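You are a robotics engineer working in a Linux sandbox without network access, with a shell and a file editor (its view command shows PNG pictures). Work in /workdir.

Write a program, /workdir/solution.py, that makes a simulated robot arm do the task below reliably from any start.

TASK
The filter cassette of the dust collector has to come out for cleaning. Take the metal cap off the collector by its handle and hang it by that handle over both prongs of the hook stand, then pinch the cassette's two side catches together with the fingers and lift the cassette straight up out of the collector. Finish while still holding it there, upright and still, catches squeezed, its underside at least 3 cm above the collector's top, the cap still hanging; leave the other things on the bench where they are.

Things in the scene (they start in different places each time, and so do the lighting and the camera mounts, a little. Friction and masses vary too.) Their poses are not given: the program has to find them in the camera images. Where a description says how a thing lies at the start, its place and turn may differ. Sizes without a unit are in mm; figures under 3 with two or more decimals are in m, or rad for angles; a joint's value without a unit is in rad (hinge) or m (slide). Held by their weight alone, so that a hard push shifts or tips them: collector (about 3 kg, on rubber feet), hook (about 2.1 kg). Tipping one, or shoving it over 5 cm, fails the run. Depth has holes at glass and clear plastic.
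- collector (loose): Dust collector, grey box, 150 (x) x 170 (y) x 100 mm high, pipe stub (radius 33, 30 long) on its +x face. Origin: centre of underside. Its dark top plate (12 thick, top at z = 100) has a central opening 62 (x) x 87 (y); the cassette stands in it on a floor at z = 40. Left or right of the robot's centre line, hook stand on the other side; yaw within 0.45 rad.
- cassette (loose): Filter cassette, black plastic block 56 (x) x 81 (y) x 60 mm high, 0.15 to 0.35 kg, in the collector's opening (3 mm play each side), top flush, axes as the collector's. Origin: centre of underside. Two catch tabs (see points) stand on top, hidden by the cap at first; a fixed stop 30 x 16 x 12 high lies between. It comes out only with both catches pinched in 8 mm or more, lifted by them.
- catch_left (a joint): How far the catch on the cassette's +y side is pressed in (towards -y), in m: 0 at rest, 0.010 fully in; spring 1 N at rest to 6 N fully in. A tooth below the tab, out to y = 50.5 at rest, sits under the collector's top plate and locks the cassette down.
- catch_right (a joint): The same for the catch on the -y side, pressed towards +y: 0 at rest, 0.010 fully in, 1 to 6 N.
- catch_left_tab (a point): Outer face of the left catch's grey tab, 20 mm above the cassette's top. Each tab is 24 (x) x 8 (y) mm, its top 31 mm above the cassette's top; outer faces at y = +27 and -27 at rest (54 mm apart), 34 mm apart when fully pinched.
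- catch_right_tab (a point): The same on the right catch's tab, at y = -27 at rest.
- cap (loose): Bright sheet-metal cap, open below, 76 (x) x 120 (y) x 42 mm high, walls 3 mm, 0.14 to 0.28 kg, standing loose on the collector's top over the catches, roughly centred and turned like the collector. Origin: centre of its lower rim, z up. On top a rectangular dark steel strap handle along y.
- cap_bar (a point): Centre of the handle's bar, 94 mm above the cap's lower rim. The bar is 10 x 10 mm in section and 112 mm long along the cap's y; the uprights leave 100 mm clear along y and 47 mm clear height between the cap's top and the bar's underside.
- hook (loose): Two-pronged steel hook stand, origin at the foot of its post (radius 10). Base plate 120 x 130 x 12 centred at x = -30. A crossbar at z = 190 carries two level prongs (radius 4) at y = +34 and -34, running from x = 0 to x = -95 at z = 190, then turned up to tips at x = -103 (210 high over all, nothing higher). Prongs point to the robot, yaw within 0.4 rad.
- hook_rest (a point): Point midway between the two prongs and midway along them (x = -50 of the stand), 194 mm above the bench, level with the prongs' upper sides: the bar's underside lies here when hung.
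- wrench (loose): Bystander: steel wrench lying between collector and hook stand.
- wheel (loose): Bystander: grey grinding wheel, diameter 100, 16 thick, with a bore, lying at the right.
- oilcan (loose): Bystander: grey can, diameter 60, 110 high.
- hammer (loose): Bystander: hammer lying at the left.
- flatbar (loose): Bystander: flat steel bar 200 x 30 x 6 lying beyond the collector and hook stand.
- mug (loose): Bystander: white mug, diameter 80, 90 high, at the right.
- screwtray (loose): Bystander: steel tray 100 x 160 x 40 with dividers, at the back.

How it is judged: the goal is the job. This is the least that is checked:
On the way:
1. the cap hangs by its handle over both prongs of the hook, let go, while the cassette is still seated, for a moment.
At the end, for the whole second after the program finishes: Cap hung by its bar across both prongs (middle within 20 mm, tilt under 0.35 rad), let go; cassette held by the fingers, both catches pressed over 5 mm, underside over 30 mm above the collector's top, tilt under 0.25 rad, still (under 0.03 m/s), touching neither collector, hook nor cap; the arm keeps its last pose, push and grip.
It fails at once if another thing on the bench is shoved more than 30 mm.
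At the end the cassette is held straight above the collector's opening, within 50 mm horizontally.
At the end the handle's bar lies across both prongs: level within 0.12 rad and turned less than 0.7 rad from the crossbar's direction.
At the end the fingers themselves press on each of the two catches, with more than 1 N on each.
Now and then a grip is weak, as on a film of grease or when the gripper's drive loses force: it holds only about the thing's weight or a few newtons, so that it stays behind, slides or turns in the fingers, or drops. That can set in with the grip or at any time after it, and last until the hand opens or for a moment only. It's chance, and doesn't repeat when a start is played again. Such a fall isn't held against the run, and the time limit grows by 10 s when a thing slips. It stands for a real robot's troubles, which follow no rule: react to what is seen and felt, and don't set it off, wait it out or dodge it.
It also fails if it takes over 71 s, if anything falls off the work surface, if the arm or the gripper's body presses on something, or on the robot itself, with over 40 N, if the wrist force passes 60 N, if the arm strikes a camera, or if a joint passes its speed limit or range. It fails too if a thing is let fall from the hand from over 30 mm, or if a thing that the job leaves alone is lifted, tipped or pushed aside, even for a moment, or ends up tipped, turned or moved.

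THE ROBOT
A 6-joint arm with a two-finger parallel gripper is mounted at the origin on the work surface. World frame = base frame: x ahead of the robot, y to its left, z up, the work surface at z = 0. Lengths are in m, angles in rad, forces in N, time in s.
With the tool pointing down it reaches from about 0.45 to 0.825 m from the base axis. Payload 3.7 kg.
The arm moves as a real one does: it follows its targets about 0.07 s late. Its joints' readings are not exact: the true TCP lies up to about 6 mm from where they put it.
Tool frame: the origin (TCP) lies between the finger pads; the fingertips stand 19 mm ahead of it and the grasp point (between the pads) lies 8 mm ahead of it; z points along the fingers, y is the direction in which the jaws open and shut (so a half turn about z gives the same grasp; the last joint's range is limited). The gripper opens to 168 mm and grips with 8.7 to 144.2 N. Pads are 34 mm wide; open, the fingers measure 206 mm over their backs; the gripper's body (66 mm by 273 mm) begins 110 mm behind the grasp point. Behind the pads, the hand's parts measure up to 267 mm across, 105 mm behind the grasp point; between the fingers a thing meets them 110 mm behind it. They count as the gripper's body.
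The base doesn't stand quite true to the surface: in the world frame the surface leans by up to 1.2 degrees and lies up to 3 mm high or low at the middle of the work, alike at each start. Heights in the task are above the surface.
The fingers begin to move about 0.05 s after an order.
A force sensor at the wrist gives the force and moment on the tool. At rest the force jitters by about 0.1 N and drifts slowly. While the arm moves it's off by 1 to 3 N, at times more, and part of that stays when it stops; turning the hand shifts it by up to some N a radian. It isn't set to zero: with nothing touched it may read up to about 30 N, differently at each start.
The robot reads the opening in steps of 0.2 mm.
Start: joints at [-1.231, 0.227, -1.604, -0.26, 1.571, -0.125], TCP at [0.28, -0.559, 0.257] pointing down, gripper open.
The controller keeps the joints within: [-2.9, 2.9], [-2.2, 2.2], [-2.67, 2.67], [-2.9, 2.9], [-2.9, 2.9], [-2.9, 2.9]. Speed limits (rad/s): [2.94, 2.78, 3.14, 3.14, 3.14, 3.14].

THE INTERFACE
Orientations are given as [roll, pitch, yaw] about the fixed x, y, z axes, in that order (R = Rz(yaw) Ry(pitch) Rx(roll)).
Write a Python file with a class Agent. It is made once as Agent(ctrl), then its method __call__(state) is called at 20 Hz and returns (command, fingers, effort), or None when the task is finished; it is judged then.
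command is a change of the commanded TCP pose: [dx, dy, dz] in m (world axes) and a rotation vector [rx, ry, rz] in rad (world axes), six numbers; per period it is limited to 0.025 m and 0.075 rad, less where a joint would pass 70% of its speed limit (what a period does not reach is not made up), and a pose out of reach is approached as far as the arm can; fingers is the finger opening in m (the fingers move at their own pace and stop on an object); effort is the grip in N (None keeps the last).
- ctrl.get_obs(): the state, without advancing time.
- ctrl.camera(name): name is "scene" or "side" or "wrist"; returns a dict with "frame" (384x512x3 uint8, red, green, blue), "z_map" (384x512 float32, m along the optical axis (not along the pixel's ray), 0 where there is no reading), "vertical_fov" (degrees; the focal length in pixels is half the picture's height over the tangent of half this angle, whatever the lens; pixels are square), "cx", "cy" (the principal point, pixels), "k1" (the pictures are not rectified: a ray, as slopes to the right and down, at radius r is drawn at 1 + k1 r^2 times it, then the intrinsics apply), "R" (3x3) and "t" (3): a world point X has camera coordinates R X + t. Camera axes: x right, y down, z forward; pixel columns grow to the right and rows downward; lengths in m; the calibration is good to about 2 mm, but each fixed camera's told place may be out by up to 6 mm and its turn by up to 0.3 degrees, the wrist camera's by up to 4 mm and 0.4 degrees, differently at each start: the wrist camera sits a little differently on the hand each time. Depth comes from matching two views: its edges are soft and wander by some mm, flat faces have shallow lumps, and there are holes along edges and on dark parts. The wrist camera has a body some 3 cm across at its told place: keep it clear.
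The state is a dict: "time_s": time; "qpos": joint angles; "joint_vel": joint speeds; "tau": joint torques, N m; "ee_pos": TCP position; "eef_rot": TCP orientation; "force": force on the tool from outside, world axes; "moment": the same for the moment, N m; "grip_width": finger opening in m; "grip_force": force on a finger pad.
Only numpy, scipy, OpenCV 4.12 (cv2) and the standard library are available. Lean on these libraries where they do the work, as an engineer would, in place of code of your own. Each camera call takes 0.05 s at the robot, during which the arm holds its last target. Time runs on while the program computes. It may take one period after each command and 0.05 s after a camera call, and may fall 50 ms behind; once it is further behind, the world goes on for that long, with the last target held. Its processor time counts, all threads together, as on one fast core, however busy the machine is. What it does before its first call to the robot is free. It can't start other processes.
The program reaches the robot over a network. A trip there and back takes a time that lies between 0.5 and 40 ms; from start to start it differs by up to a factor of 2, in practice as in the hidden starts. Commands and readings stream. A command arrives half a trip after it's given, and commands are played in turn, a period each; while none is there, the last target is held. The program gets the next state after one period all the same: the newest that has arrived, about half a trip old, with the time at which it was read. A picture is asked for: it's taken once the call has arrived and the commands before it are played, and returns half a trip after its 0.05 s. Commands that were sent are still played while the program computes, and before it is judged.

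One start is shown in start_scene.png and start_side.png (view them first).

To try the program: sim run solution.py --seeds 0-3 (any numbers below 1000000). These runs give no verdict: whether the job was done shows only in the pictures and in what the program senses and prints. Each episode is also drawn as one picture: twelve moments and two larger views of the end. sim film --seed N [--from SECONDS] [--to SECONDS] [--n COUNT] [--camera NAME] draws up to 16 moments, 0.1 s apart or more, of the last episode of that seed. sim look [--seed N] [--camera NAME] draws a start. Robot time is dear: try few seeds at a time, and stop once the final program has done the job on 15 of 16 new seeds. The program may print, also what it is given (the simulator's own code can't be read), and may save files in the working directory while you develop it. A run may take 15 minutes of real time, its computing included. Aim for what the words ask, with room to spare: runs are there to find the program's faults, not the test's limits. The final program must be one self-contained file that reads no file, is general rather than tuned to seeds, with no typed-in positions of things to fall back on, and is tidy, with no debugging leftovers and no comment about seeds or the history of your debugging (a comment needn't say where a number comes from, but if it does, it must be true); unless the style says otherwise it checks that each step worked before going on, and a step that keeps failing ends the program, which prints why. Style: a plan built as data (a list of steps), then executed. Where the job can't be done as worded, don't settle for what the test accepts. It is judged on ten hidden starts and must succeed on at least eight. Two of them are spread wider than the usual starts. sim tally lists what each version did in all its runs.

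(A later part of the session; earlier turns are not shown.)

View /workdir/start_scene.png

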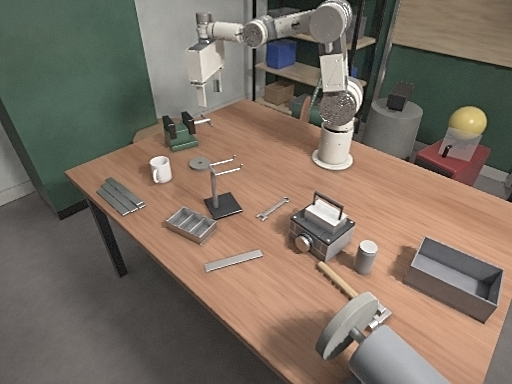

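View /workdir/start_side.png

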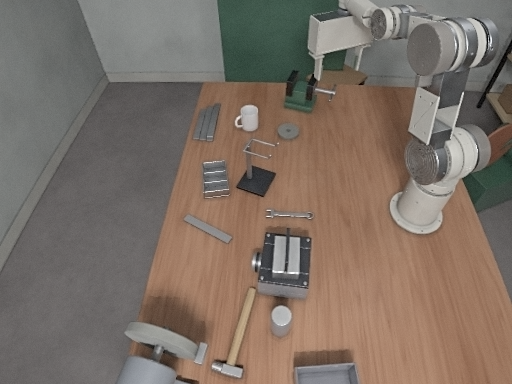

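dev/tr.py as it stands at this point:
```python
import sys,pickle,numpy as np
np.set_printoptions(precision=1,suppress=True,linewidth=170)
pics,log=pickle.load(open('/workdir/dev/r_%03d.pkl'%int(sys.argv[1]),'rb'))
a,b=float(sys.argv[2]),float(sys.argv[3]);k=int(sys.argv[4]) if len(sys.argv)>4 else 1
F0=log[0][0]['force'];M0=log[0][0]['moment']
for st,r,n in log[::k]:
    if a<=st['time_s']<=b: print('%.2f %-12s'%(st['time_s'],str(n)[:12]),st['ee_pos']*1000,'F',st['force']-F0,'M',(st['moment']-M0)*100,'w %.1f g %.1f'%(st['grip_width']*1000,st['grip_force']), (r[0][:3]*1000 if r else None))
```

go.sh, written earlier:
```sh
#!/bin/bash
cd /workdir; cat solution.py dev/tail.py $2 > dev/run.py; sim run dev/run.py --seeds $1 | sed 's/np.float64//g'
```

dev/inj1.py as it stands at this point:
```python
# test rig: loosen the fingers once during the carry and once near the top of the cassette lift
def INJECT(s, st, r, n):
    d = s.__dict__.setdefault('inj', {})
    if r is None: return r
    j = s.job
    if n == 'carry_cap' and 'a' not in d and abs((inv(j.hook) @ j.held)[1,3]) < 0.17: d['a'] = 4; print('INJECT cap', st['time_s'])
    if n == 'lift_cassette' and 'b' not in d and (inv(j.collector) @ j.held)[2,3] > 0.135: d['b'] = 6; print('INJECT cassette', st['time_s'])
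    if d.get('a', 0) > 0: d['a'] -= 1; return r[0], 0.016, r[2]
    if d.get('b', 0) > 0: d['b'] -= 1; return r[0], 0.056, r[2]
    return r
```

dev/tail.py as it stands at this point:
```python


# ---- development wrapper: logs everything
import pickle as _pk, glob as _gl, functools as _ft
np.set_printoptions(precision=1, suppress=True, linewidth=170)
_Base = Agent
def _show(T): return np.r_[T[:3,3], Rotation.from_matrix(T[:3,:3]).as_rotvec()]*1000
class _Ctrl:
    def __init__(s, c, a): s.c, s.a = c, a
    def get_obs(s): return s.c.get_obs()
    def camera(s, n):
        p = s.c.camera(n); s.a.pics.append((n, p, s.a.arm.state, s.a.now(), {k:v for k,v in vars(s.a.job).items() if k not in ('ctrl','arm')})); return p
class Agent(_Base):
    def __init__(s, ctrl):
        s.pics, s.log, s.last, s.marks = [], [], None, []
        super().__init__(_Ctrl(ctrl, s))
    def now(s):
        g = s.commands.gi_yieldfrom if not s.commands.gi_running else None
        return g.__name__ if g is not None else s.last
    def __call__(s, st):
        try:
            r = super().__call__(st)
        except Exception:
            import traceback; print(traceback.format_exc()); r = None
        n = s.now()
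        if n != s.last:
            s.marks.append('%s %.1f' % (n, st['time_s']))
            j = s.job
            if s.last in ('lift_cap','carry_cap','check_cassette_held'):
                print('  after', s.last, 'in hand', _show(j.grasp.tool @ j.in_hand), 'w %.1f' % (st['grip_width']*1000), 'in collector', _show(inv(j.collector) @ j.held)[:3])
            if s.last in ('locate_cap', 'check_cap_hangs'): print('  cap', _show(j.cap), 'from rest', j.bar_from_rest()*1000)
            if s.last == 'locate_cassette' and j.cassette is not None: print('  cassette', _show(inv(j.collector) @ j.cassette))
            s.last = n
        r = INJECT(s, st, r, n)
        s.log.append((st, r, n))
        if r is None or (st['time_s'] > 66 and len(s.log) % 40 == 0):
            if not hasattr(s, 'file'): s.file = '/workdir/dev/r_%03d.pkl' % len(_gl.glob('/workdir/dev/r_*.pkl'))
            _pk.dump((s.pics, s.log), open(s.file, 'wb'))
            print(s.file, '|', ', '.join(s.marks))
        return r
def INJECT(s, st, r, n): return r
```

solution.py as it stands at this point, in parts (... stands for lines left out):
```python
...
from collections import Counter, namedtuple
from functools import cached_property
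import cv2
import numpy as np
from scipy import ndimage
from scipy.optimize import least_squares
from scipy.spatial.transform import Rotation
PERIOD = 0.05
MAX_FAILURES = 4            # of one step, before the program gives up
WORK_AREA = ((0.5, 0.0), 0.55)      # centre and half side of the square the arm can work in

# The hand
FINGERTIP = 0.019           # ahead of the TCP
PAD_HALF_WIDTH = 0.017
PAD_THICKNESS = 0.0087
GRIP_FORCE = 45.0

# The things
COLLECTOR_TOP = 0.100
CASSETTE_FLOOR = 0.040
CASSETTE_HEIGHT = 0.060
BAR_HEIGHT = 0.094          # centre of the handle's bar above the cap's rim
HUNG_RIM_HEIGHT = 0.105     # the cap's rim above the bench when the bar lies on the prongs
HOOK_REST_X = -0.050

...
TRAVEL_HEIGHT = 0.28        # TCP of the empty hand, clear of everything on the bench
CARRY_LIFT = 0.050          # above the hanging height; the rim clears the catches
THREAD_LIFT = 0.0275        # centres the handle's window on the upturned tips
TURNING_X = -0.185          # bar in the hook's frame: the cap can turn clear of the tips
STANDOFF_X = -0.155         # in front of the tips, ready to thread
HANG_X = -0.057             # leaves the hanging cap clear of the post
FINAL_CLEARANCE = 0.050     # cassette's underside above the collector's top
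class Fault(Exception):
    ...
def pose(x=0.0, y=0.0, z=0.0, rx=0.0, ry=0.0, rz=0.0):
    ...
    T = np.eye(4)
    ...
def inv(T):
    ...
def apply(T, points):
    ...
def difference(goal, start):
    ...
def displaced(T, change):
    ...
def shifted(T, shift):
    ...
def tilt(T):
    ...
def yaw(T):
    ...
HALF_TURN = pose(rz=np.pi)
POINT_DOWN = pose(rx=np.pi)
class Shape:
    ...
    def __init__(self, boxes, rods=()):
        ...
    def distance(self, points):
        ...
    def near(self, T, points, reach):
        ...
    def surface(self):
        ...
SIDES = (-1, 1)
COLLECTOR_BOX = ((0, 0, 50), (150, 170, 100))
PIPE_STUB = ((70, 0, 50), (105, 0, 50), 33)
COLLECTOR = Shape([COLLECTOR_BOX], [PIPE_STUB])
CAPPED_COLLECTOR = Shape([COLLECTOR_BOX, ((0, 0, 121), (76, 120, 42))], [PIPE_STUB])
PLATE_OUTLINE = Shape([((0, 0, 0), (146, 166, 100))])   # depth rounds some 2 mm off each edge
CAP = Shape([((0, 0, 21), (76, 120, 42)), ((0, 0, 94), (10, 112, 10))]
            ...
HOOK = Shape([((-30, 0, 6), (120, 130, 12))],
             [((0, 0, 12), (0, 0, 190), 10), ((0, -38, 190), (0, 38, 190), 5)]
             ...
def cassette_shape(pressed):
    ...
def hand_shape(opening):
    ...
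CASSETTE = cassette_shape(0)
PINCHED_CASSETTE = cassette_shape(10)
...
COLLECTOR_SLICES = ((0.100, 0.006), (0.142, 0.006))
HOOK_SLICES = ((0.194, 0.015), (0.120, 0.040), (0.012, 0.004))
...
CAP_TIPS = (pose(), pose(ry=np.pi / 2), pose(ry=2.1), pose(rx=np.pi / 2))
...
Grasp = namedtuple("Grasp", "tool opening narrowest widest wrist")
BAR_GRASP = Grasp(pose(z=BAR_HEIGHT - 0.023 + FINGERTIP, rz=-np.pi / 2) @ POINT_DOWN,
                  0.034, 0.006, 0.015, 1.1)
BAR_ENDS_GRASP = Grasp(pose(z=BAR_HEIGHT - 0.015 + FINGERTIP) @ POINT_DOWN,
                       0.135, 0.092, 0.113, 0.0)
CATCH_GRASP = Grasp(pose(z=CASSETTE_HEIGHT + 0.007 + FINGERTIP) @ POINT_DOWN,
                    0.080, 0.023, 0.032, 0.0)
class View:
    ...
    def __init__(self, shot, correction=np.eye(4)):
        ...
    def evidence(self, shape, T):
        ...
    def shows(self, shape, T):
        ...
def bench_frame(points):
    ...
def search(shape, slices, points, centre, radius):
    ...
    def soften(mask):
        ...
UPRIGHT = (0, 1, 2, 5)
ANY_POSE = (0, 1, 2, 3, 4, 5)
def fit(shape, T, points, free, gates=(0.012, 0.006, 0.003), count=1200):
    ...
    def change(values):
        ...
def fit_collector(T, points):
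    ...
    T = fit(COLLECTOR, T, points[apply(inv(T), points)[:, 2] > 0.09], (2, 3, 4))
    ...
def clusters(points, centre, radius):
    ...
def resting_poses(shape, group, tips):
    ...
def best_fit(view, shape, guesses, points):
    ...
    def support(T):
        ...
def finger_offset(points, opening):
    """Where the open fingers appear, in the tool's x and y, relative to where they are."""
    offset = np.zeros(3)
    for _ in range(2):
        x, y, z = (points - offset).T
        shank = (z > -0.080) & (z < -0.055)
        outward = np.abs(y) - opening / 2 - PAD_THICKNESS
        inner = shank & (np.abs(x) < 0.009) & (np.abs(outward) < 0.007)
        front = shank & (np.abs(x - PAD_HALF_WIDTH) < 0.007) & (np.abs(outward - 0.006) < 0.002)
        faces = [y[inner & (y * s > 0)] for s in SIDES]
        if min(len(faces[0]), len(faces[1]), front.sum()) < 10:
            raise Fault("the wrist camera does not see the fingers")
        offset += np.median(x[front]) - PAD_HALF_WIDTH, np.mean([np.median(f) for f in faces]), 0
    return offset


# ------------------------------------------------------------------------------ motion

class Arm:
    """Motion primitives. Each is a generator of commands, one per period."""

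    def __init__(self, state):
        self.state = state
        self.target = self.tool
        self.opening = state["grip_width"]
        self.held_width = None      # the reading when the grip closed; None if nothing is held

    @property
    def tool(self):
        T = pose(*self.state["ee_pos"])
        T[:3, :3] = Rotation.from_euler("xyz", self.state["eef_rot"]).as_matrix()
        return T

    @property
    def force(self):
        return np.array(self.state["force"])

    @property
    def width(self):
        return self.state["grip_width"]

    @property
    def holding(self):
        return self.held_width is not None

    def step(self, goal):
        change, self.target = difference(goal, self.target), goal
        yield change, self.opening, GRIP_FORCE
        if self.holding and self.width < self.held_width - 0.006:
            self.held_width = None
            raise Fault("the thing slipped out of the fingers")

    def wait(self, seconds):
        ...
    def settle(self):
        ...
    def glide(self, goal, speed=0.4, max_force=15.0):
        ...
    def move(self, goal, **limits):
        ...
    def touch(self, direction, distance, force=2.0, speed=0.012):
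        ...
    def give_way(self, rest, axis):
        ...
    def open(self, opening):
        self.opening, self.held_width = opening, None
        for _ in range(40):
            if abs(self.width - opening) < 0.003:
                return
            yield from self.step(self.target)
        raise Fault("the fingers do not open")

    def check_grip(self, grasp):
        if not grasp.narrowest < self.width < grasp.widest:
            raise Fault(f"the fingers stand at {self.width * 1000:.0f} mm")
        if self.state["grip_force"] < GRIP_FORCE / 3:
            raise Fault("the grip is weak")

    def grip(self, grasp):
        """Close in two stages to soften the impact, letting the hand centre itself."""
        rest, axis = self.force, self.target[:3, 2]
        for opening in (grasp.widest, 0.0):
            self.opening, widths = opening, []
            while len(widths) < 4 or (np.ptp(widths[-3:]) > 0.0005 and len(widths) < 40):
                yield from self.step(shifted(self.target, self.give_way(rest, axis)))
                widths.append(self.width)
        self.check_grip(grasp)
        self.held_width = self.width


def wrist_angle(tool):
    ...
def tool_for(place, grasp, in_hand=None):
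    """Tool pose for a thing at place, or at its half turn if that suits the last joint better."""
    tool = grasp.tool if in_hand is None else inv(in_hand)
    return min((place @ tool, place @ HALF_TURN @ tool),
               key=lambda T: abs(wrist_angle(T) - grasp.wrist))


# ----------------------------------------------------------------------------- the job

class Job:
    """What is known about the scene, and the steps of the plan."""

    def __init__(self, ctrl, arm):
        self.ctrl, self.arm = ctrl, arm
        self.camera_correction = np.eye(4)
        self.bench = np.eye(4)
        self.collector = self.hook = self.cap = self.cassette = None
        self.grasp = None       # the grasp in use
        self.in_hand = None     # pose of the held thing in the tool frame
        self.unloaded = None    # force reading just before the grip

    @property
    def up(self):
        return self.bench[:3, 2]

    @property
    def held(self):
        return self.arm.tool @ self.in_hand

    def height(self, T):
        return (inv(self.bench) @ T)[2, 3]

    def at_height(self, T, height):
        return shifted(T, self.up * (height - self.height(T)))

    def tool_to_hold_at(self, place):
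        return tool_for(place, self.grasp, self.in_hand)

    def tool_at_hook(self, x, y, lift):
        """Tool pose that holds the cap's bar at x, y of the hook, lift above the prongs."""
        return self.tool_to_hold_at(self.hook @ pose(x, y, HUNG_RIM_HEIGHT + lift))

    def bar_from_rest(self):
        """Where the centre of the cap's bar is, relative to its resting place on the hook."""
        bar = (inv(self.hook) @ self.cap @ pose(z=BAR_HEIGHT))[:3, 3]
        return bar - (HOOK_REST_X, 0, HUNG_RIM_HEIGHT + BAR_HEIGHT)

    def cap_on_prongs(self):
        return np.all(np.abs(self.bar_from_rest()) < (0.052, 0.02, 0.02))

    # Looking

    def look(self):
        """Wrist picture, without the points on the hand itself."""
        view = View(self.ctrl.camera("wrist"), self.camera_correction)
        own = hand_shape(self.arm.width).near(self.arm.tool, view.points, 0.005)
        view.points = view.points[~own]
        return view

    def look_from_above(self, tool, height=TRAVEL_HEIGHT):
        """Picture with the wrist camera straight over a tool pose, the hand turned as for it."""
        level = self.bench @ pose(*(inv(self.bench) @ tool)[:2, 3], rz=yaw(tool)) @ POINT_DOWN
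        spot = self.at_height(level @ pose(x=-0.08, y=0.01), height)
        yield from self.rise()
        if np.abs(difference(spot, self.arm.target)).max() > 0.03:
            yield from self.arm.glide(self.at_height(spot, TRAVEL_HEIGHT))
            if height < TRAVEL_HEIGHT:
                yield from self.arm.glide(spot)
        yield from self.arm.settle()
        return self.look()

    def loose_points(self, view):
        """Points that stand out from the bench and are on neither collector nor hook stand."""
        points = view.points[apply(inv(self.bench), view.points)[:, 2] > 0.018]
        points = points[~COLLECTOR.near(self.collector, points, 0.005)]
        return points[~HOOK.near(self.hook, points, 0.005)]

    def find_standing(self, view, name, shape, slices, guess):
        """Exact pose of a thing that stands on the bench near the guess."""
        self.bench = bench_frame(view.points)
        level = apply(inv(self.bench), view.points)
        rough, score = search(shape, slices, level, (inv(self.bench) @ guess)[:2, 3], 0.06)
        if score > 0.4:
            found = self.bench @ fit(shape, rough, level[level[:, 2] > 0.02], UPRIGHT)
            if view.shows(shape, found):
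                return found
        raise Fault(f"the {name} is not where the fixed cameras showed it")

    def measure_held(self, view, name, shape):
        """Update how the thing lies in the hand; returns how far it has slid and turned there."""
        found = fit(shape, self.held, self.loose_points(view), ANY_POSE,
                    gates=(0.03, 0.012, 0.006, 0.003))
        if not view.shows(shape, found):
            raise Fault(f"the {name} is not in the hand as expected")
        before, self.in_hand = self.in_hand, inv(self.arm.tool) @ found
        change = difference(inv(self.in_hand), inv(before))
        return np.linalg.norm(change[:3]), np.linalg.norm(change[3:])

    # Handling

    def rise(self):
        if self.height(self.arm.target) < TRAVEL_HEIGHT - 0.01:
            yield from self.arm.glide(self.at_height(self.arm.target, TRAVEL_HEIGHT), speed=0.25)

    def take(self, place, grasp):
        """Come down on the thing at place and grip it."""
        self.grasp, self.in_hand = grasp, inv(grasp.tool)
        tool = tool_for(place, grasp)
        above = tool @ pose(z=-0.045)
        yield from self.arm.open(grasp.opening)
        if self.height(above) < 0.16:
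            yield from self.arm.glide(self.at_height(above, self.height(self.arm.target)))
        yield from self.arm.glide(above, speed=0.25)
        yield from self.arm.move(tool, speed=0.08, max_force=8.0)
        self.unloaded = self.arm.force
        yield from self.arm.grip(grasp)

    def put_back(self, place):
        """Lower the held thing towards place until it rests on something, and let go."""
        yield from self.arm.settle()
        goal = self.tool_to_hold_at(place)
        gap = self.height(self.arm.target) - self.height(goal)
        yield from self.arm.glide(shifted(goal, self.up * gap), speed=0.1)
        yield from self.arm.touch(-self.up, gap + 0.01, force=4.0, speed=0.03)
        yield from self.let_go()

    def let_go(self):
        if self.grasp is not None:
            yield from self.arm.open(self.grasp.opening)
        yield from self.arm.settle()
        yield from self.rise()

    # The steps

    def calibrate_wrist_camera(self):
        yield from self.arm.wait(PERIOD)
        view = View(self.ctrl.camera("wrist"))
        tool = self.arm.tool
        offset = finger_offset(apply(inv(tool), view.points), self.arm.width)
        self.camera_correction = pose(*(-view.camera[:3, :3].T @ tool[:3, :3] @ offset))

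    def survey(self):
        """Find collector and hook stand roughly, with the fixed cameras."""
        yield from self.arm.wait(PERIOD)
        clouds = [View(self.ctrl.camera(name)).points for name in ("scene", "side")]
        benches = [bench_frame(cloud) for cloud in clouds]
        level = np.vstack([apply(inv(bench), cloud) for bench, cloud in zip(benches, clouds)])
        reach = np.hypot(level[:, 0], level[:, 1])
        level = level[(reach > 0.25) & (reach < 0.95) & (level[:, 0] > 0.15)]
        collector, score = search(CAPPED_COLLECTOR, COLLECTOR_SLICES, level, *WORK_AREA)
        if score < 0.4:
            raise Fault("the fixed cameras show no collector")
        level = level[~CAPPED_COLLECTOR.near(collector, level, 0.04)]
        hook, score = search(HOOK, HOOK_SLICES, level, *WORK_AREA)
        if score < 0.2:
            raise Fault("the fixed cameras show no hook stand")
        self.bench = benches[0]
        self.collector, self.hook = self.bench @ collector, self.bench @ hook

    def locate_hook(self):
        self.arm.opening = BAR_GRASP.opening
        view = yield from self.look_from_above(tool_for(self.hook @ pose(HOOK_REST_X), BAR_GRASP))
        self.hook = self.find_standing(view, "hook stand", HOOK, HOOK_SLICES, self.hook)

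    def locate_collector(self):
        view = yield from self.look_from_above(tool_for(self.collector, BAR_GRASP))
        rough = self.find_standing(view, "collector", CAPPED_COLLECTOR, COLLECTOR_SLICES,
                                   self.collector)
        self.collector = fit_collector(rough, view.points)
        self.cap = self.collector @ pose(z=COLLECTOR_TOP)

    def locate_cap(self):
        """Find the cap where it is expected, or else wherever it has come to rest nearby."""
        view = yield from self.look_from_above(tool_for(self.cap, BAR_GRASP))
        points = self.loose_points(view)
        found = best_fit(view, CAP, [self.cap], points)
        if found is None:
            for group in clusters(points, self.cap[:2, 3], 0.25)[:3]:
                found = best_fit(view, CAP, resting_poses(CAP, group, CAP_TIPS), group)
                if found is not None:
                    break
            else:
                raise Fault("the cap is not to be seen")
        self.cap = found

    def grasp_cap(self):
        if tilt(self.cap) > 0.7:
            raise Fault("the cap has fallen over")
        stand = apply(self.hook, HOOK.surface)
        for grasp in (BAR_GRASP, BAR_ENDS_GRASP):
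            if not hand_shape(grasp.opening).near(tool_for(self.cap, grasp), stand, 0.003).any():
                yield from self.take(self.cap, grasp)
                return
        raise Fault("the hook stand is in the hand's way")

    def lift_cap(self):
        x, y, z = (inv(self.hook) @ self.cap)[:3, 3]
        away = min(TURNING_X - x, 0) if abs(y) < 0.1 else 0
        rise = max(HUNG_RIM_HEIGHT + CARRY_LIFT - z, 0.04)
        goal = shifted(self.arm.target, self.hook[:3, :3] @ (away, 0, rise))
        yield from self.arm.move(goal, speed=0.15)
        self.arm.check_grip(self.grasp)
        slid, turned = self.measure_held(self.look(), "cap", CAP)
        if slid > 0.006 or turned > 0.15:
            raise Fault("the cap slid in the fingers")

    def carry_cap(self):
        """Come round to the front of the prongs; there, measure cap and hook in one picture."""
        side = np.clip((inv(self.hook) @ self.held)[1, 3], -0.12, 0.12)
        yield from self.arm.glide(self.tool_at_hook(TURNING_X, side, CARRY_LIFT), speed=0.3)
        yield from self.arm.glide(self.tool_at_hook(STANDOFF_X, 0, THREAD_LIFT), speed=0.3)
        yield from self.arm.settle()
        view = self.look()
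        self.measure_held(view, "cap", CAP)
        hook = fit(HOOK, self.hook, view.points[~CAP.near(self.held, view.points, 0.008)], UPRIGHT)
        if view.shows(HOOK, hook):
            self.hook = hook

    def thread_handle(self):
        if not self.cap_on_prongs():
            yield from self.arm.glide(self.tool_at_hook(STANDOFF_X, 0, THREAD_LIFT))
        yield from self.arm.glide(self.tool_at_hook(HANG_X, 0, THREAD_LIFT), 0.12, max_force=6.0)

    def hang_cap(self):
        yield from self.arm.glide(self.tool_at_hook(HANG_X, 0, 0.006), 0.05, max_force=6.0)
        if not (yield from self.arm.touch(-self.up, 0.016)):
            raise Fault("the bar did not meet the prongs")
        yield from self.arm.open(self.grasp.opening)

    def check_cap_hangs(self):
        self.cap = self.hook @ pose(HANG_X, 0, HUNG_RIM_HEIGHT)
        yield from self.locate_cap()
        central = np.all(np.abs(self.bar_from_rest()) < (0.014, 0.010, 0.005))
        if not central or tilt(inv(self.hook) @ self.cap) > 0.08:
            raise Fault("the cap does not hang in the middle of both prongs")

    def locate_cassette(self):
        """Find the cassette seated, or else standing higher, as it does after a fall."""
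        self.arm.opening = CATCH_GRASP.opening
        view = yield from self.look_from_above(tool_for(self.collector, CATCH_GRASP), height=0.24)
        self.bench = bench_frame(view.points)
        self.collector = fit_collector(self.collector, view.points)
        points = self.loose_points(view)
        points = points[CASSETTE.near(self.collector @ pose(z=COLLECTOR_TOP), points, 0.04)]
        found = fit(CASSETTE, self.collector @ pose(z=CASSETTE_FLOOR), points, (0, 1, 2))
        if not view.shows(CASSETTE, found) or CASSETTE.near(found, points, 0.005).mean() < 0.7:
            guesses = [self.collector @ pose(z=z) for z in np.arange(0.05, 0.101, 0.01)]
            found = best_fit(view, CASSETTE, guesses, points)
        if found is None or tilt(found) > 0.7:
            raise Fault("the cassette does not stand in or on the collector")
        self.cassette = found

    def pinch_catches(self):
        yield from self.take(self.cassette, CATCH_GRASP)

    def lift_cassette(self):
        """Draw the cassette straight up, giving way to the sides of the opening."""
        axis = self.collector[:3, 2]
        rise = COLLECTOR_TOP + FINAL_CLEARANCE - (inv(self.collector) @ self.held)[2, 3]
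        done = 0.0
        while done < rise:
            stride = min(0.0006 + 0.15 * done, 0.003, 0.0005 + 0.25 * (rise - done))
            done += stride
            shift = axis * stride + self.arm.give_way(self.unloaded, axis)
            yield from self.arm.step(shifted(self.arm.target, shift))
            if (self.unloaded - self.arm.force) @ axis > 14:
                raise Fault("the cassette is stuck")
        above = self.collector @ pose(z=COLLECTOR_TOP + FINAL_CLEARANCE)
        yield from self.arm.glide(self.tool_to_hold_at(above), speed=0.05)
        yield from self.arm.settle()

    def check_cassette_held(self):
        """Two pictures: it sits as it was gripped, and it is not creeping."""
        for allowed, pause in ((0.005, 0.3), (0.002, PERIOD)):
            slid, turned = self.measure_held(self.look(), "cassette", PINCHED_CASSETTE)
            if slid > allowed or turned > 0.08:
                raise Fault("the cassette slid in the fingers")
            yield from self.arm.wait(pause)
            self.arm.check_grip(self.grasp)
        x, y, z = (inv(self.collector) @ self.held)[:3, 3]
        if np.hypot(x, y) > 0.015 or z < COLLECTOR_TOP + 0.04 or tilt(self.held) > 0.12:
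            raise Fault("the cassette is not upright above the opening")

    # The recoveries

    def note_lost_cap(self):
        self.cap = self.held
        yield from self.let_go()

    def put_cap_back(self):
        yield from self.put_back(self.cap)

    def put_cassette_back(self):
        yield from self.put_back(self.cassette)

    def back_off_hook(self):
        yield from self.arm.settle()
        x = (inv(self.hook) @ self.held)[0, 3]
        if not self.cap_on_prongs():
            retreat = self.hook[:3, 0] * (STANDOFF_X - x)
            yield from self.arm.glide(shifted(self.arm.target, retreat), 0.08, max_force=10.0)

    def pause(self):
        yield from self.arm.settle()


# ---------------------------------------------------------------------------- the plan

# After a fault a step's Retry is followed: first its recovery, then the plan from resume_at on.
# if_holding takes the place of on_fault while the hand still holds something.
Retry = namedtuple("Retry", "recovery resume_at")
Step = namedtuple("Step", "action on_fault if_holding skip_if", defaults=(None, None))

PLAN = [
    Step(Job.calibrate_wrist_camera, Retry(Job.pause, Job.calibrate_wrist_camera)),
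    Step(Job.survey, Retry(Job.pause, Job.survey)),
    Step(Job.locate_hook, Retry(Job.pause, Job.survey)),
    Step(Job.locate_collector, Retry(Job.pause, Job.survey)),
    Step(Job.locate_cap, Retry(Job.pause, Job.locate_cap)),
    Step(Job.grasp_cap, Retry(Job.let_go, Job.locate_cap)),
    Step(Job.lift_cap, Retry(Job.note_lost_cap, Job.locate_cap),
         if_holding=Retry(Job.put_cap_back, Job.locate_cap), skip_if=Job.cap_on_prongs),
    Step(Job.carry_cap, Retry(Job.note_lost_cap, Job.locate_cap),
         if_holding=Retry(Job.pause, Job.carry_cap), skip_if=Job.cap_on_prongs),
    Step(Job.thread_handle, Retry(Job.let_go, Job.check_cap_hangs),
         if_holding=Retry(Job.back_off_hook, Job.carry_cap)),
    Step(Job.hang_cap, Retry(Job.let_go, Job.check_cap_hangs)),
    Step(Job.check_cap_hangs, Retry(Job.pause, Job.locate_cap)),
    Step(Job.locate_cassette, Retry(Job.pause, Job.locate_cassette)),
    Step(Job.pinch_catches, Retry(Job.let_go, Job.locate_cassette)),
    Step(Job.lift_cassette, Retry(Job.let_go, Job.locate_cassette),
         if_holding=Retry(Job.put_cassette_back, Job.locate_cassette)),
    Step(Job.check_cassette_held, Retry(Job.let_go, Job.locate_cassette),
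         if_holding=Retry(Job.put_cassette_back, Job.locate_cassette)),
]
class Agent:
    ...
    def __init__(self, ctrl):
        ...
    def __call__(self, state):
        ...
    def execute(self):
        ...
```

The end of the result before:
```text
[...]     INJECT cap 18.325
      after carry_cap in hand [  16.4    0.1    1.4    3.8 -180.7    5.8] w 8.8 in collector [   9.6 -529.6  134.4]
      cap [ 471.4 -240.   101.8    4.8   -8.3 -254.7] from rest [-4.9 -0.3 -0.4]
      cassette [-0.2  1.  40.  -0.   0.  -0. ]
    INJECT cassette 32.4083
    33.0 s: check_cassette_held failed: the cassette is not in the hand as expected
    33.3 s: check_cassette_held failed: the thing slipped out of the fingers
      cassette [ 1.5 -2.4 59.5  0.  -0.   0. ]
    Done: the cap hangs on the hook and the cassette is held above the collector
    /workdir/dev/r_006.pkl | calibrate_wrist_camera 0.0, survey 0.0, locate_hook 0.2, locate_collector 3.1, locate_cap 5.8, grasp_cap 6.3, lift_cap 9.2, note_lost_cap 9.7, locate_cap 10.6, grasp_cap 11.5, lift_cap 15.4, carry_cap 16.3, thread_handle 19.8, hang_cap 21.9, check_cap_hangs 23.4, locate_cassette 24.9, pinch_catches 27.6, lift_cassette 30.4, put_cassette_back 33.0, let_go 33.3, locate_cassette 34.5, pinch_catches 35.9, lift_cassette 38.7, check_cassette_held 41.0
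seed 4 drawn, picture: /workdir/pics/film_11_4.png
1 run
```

```bash
cd /workdir/dev; python3 tr.py 6 8.8 10.0; echo; python3 tr.py 6 18.2 19.0; cd ..; sim film --seed 4 --from 18.2 --to 24 --n 12 --camera side
```

View /workdir/pics/film_11_4.png

```text

picture: /workdir/pics/part_0_4.png
Traceback (most recent call last):
  File "/workdir/dev/tr.py", line 3, in <module>
    pics,log=pickle.load(open('/workdir/dev/r_%03d.pkl'%int(sys.argv[1]),'rb'))
             ~~~~~~~~~~~^^^^^^^^^^^^^^^^^^^^^^^^^^^^^^^^^^^^^^^^^^^^^^^^^^^^^^^
ModuleNotFoundError: No module named 'program'
Traceback (most recent call last):
  File "/workdir/dev/tr.py", line 3, in <module>
    pics,log=pickle.load(open('/workdir/dev/r_%03d.pkl'%int(sys.argv[1]),'rb'))
             ~~~~~~~~~~~^^^^^^^^^^^^^^^^^^^^^^^^^^^^^^^^^^^^^^^^^^^^^^^^^^^^^^^
ModuleNotFoundError: No module named 'program'
```

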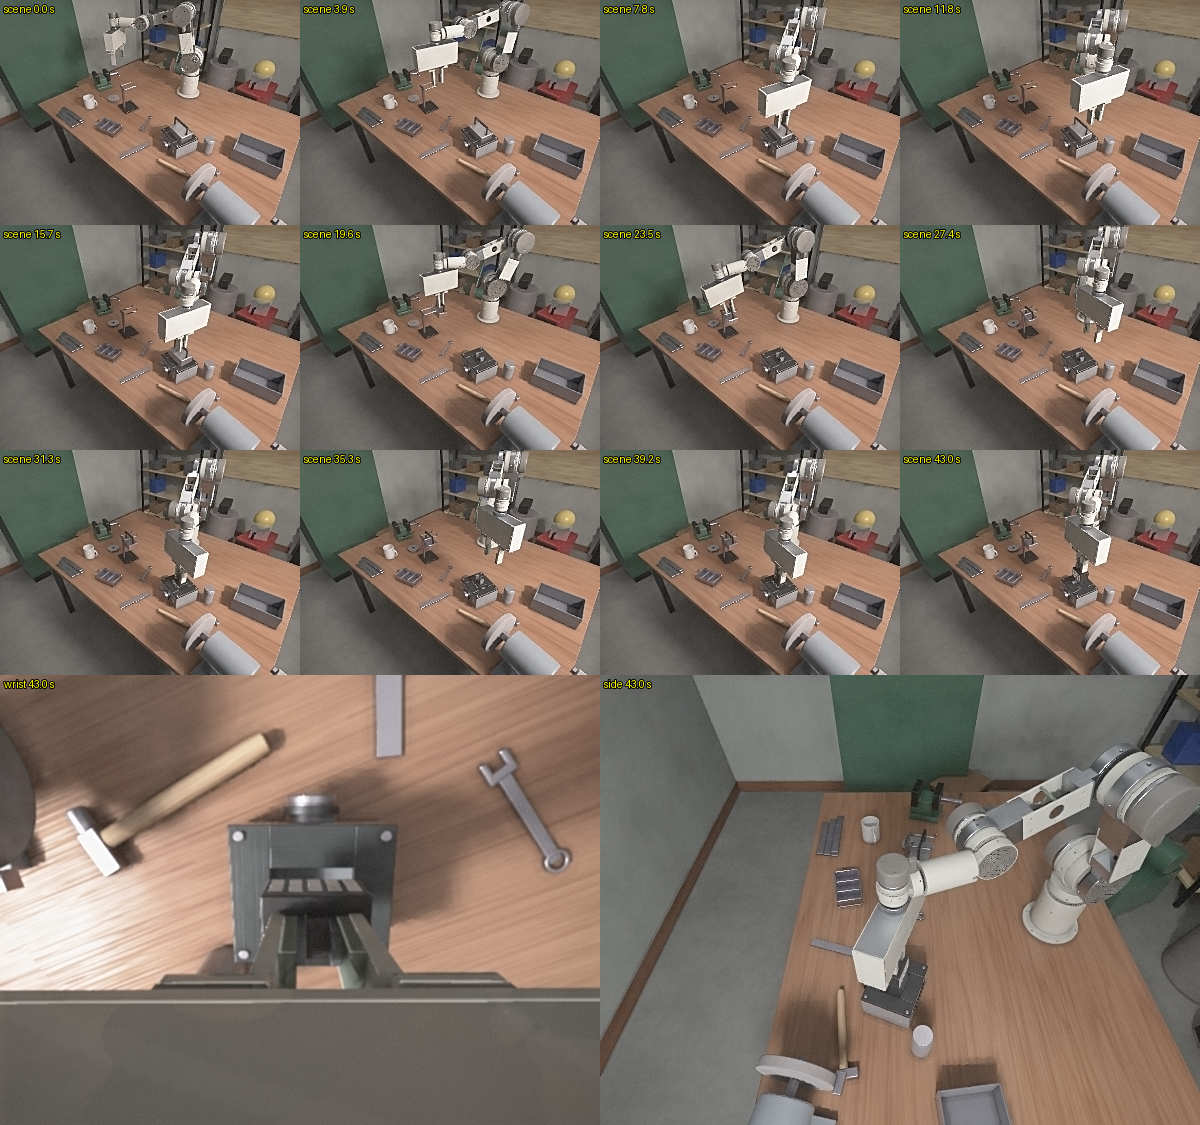

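```bash
cd /workdir/dev; echo "import sys; sys.path.insert(0,'/workdir')
from solution import *" > program.py; python3 tr.py 6 8.8 10.0; echo; python3 tr.py 6 18.2 19.0
```

View /workdir/pics/part_0_4.png

```text
8.83 grasp_cap    [581.1 285.  189.2] F [ 0.   0.4 -0. ] M [-0.3  5.2  2.7] w 15.2 g 0.0 [0. 0. 0.]
8.88 grasp_cap    [581.1 285.  189.2] F [ 0.1  0.4 -0. ] M [-0.6  5.3  2.3] w 14.9 g 0.0 [0. 0. 0.]
8.93 grasp_cap    [581.1 285.  189.2] F [ 0.1  0.3 -0.1] M [-1.4  4.7  2.9] w 14.9 g 0.0 [0. 0. 0.]
8.98 grasp_cap    [581.1 285.1 189.2] F [ 0.   0.3 -0.2] M [-0.7  4.1  2. ] w 14.5 g 0.0 [0. 0. 0.]
9.03 grasp_cap    [581.  285.1 189.2] F [0.4 0.6 0. ] M [ -1.5 -15.3   2.4] w 9.8 g 5.4 [0. 0. 0.]
9.08 grasp_cap    [581.  285.1 189.2] F [ 0.3  0.3 -0.3] M [-3.2  2.8  3.5] w 9.1 g 45.0 [0. 0. 0.]
9.13 grasp_cap    [581.  285.1 189.2] F [ 0.3  0.3 -0.3] M [-2.7  2.7  3.3] w 9.1 g 45.0 [0. 0. 0.]
9.18 lift_cap     [581.  285.1 189.2] F [ 0.2  0.3 -0.3] M [-2.9  2.5  3.6] w 9.1 g 45.0 [-0. -0.  1.]
9.23 lift_cap     [581.  285.1 189.2] F [ 0.1  0.2 -0.1] M [-3.9  8.8  3.3] w 9.1 g 45.0 [-0.  -0.   2.8]
9.28 lift_cap     [580.9 285.1 189.1] F [1.2 0.6 0.9] M [  7.2 -15.6   2. ] w 9.6 g 16.1 [-0.1 -0.   4.5]
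9.33 lift_cap     [580.2 284.8 189.2] F [ 0.4  0.4 -2.8] M [0.3 3.3 1.6] w 9.6 g 14.1 [-0.1 -0.   5.9]
9.38 lift_cap     [579.2 284.5 190.8] F [-0.4  0.2 -4.1] M [-2.4  9.7  2.3] w 9.8 g 13.9 [-0.1 -0.   6.8]
9.43 lift_cap     [579.  284.4 195. ] F [-0.4  0.5 -4.2] M [-2.7  6.6  2.5] w 9.8 g 13.8 [-0.1 -0.   7.3]
9.48 lift_cap     [579.3 284.5 201.6] F [ 0.3  0.5 -2.5] M [0.8 6.9 2.5] w 10.0 g 13.8 [-0.1 -0.   7.3]
9.53 lift_cap     [579.7 284.6 209.6] F [ 0.1  0.2 -1.5] M [-0.2  4.7  3.1] w 9.8 g 13.8 [-0.1 -0.   6.8]
9.58 lift_cap     [580.  284.8 217.9] F [ 0.2  0.1 -0.6] M [-1.3  7.6  2.3] w 9.3 g 12.3 [-0.1 -0.   5.9]
9.63 lift_cap     [580.3 284.9 226.2] F [0.6 0.5 0.7] M [-1.1  3.3  2.1] w 3.2 g 0.0 [-0.1 -0.   4.5]
9.68 note_lost_ca [580.6 285.  233.8] F [0.1 0.  1.5] M [-1.   4.4  2.3] w 1.2 g 0.0 [0. 0. 0.]
9.73 note_lost_ca [580.8 285.  240.2] F [ 0.  -0.   1.6] M [-2.4  5.8  3.1] w 0.5 g 0.0 [0. 0. 0.]
9.78 note_lost_ca [581.3 285.2 244.6] F [ 0.2 -0.   3.7] M [-2.8  5.7  1.7] w 1.0 g 0.0 [0. 0. 0.]
9.83 note_lost_ca [581.6 285.3 245.7] F [0.5 0.1 2. ] M [-1.6  2.1  2.6] w 5.6 g 0.0 [0. 0. 0.]
9.88 note_lost_ca [581.2 285.2 244.8] F [-0.3  0.   0.9] M [-0.9  6.4  2.7] w 12.5 g 0.0 [0. 0. 0.]
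9.93 note_lost_ca [580.8 285.  243.4] F [ 0.1 -0.1 -0.1] M [-2.2  7.   2.2] w 19.8 g 0.0 [0. 0. 0.]
9.98 note_lost_ca [580.4 284.9 242.2] F [ 0.2 -0.3 -0.2] M [-2.5  6.1  2.1] w 27.4 g 0.0 [0. 0. 0.]

18.23 carry_cap    [408.4 -31.7 242.1] F [ 0.3 -0.4 -2. ] M [-6.4  8.9  1. ] w 8.6 g 45.4 [-4.4 -8.1 -0.1]
18.27 carry_cap    [403.3 -41.  242. ] F [-0.3 -0.1 -2.4] M [-7.4  8.8  2.5] w 8.6 g 45.4 [-4.  -7.3 -0.1]
18.32 carry_cap    [398.6 -49.7 241.9] F [-0.3 -0.6 -2. ] M [-8.5  9.5  1.4] w 8.6 g 45.4 [-3.6 -6.5 -0.1]
18.38 carry_cap    [394.3 -57.7 241.8] F [-0.3 -0.5 -2.1] M [-8.1 10.3  1.9] w 8.6 g 45.4 [-3.1 -5.7 -0.1]
18.43 carry_cap    [390.3 -65.  241.7] F [-0.7 -0.5 -1.3] M [-8.8 12.1  0.9] w 9.1 g 5.2 [-2.7 -4.9 -0.1]
18.48 carry_cap    [386.8 -71.4 241.6] F [-0.8  0.  -1.3] M [-7.  15.6  1.1] w 13.0 g 1.0 [-2.2 -4.  -0. ]
18.52 carry_cap    [383.7 -77.  241.5] F [-0.4 -0.7 -1.6] M [-9.5 13.3  2. ] w 14.9 g 0.8 [-1.7 -3.2 -0. ]
18.57 carry_cap    [381.1 -81.8 241.4] F [-1.  -0.8 -1.9] M [-10.7  12.5   2.3] w 15.7 g 0.8 [-1.2 -2.3 -0. ]
18.62 carry_cap    [379.  -85.6 241.3] F [-0.3 -0.4 -1.5] M [-10.7  10.2   1.5] w 15.2 g 0.8 [-0.7 -1.4 -0. ]
18.68 carry_cap    [377.4 -88.4 241.1] F [-1.5 -0.1 -1.3] M [-4.9 29.2  1.1] w 10.8 g 3.0 [-0.2 -0.5 -0. ]
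18.73 carry_cap    [376.3 -90.4 240.9] F [-0.6 -0.7 -1.8] M [-8.9 25.3  2.2] w 8.8 g 47.4 [-0.  -1.4 -0.3]
18.77 carry_cap    [375.7 -91.3 240.7] F [-0.4 -0.5 -1.6] M [-9.2 16.3  1.6] w 8.8 g 46.9 [-0.1 -4.  -0.7]
18.82 carry_cap    [375.6 -91.7 240.5] F [ 0.1  0.5 -1.3] M [3.1 5.  1.9] w 8.8 g 46.6 [-0.1 -6.5 -1.2]
18.88 carry_cap    [375.6 -92.5 240.3] F [-0.2  2.4 -1.1] M [32.  10.3  2.4] w 8.8 g 46.8 [-0.1 -8.6 -1.6]
18.93 carry_cap    [376.1 -95.8 239.9] F [ 0.2  3.6 -0.8] M [40.5  5.3  3.1] w 8.8 g 46.7 [ -0.1 -10.5  -1.9]
18.98 carry_cap    [ 376.4 -102.3  239. ] F [ 0.3  2.7 -0.6] M [33.2  2.5  3.1] w 8.8 g 46.7 [ -0.2 -11.8  -2.2]
```

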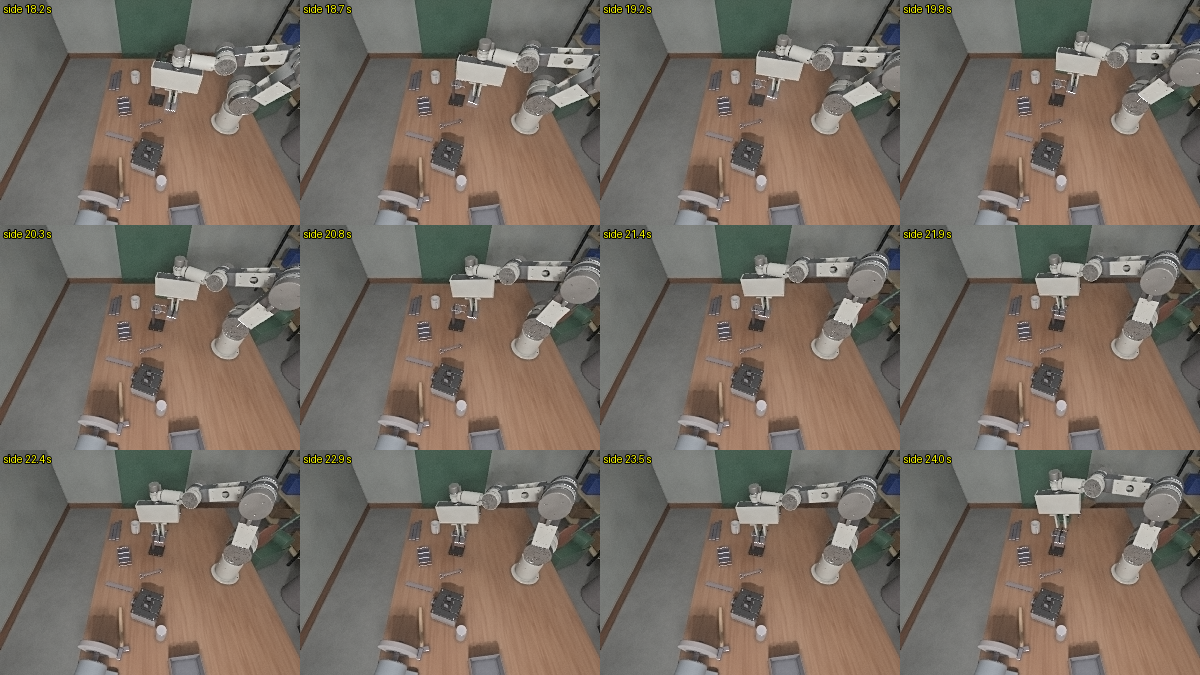

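```bash
cd /workdir; python3 - <<'E'
s=open('solution.py').read()
def rep(a,b,n=1):
    global s
    assert s.count(a)>=1,a
    s=s.replace(a,b)
rep("GRIP_FORCE = 45.0\n","GRIP_FORCE = 45.0\nWEAK_FORCE = 32.0           # a pad force below this means that the grip has gone weak\nRESCUE_FORCE = 100.0        # asked of the fingers from then on\n")
rep('''        self.held_width = None      # the reading when the grip closed; None if nothing is held
''','''        self.effort = GRIP_FORCE
        self.holding = None     # the grasp with which a thing is held
''')
rep('''    @property
    def holding(self):
        return self.held_width is not None

''','')
rep('''        change, self.target = difference(goal, self.target), goal
        yield change, self.opening, GRIP_FORCE
        if self.holding and self.width < self.held_width - 0.006:
            self.held_width = None
            raise Fault("the thing slipped out of the fingers")
''','''        """One period towards the goal, feeling for the grip meanwhile."""
        change, self.target = difference(goal, self.target), goal
        yield change, self.opening, self.effort
        if self.holding and self.width < self.holding.narrowest:
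            self.holding = None
            raise Fault("the thing slipped out of the fingers")
        if self.holding and self.state["grip_force"] < WEAK_FORCE:
            self.effort = RESCUE_FORCE
''')
rep("self.opening, self.held_width = opening, None","self.opening, self.effort, self.holding = opening, GRIP_FORCE, None")
rep('''["grip_force"] < GRIP_FORCE / 3''','''["grip_force"] < WEAK_FORCE''')
rep("        self.held_width = self.width\n","        self.holding = grasp\n")
open('solution.py','w').write(s)
E
cat > dev/inj2.py <<'E'
# test rig: drop the cap in front of the hook; fake a weak reading at the cassette's final check
def INJECT(s, st, r, n):
    d = s.__dict__.setdefault('inj', {})
    if r is None: return r
    j = s.job
    if n == 'carry_cap' and 'a' not in d and abs((inv(j.hook) @ j.held)[1,3]) < 0.03: d['a'] = 4; print('INJECT cap', st['time_s'])
    if n == 'lift_cassette' and 'b' not in d and (inv(j.collector) @ j.held)[2,3] > 0.12:
        d['b'] = 1; print('INJECT offset', st['time_s'])
        m = j.measure_held
        def fake(*a):
            j.measure_held = m; m(*a); del j.measure_held; return 0.01, 0
        j.measure_held = fake
    if d.get('a', 0) > 0: d['a'] -= 1; return r[0], 0.03, r[2]
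    return r
E
sed -i "s/if k not in ('ctrl','arm')/if k not in ('ctrl','arm','measure_held')/" dev/tail.py
cat > dev/inj3.py <<'E'
# test rig: drop the cap in mid carry; drop the cassette from its final height
def INJECT(s, st, r, n):
    d = s.__dict__.setdefault('inj', {})
    if r is None: return r
    j = s.job
    if n == 'carry_cap' and 'a' not in d and abs((inv(j.hook) @ j.held)[1,3]) < 0.33: d['a'] = 4; print('INJECT cap', st['time_s'])
    if n == 'check_cassette_held' and 'b' not in d: d['b'] = 5; print('INJECT cassette', st['time_s'])
    if d.get('a', 0) > 0: d['a'] -= 1; return r[0], 0.03, r[2]
    if d.get('b', 0) > 0: d['b'] -= 1; return r[0], 0.06, r[2]
    return r
E
dev/go.sh 5 dev/inj2.py; dev/go.sh 1 dev/inj3.py
```

```text
seed 5: ran (27.86 s, 2.29 s of it while the program computed)
  peaks (forces smoothed over 0.04 s; joint_speed as a share of its limit): {'wrist_N': 4.38, 'joint_speed': 0.38}
  printed:
      cap [ 493.2 -104.1  100.2    3.4   -7.7 -207. ] from rest [  16.1 -384.    -4. ]
    11.0 s: lift_cap failed: the grip is weak
      after lift_cap in hand [ 0. -0.  0.  0.  0.  0.] w 9.6 in collector [  2.8   6.  154. ]
      cap [ 492.9 -102.6  100.2    3.4   -8.6 -214.2] from rest [  15.2 -382.7   -4.1]
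      after lift_cap in hand [-0.5 -1.1 -0.5  0.6  2.8 -5.9] w 9.6 in collector [  2.   8. 154.]
    INJECT cap 21.1083
    21.6 s: carry_cap failed: the thing slipped out of the fingers
      after carry_cap in hand [-0.5 -1.1 -0.5  0.6  2.8 -5.9] w 3.4 in collector [-51.5 406.  134.5]
    23.6 s: grasp_cap failed: the cap has fallen over
      cap [ 530.5  361.4    7.3 1717.9  140.2  252.1] from rest [ -61.9  -12.1 -205.9]
    25.3 s: grasp_cap failed: the cap has fallen over
      cap [ 531.   354.     5.9 1721.5  121.8  225.5] from rest [ -61.1  -20.3 -207.5]
    25.8 s: grasp_cap failed: the cap has fallen over
      cap [ 530.9  351.6    5.3 1722.6  112.3  223.4] from rest [ -60.9  -23.  -208.2]
    26.3 s: grasp_cap failed: the cap has fallen over
    Giving up: grasp_cap failed 4 times, last because the cap has fallen over
    /workdir/dev/r_007.pkl | calibrate_wrist_camera 0.0, survey 0.0, locate_hook 0.2, locate_collector 5.0, locate_cap 7.2, grasp_cap 7.6, lift_cap 10.1, put_cap_back 11.0, locate_cap 14.3, grasp_cap 15.3, lift_cap 17.8, carry_cap 18.7, note_lost_cap 21.6, locate_cap 22.6, let_go 23.6, locate_cap 24.5, let_go 25.3, locate_cap 25.6, let_go 25.8, locate_cap 26.1
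seed 5 drawn, picture: /workdir/pics/film_12_5.png
1 run
seed 1: ran (38.81 s, 1.77 s of it while the program computed)
  peaks (forces smoothed over 0.04 s; joint_speed as a share of its limit): {'wrist_N': 5.51, 'joint_speed': 0.45}
  printed:
      cap [ 465.8 -143.   100.9    4.6  -10.7  354.7] from rest [ 110.9 -468.9   -3.2]
      after lift_cap in hand [-0.4  0.3  0.7  0.3  1.5 -0. ] w 9.6 in collector [  1.9  -2.5 153.9]
    INJECT cap 12.4417
    12.9 s: carry_cap failed: the thing slipped out of the fingers
      after carry_cap in hand [-0.4  0.3  0.7  0.3  1.5 -0. ] w 2.7 in collector [-42.8 321.2 154.9]
      cap [  347.1    53.5    -0.9    11.6     8.4 -3100.8] from rest [ -21.8 -281.4 -104.6]
    19.3 s: grasp_cap failed: the arm cannot reach its goal
      cap [  349.9    54.     -0.4    19.1     8.6 -3096.7] from rest [ -19.5 -280.7 -104.1]
    25.4 s: grasp_cap failed: the arm cannot reach its goal
      cap [  352.2    54.1    -0.5    19.6     9.4 -3094.1] from rest [ -17.3 -280.5 -104.2]
    31.5 s: grasp_cap failed: the arm cannot reach its goal
      cap [  353.1    53.3    -0.5    12.7     2.8 -3097.7] from rest [ -16.  -280.8 -104.2]
    37.5 s: grasp_cap failed: the arm cannot reach its goal
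    Giving up: grasp_cap failed 4 times, last because the arm cannot reach its goal
    /workdir/dev/r_008.pkl | calibrate_wrist_camera 0.0, survey 0.0, locate_hook 0.2, locate_collector 4.9, locate_cap 7.3, grasp_cap 7.7, lift_cap 10.3, carry_cap 11.2, note_lost_cap 12.9, locate_cap 13.8, grasp_cap 14.7, let_go 19.3, locate_cap 20.6, grasp_cap 21.6, let_go 25.4, locate_cap 26.8, grasp_cap 27.7, let_go 31.5, locate_cap 32.8, grasp_cap 33.7
seed 1 drawn, picture: /workdir/pics/film_13_1.png
1 run
```

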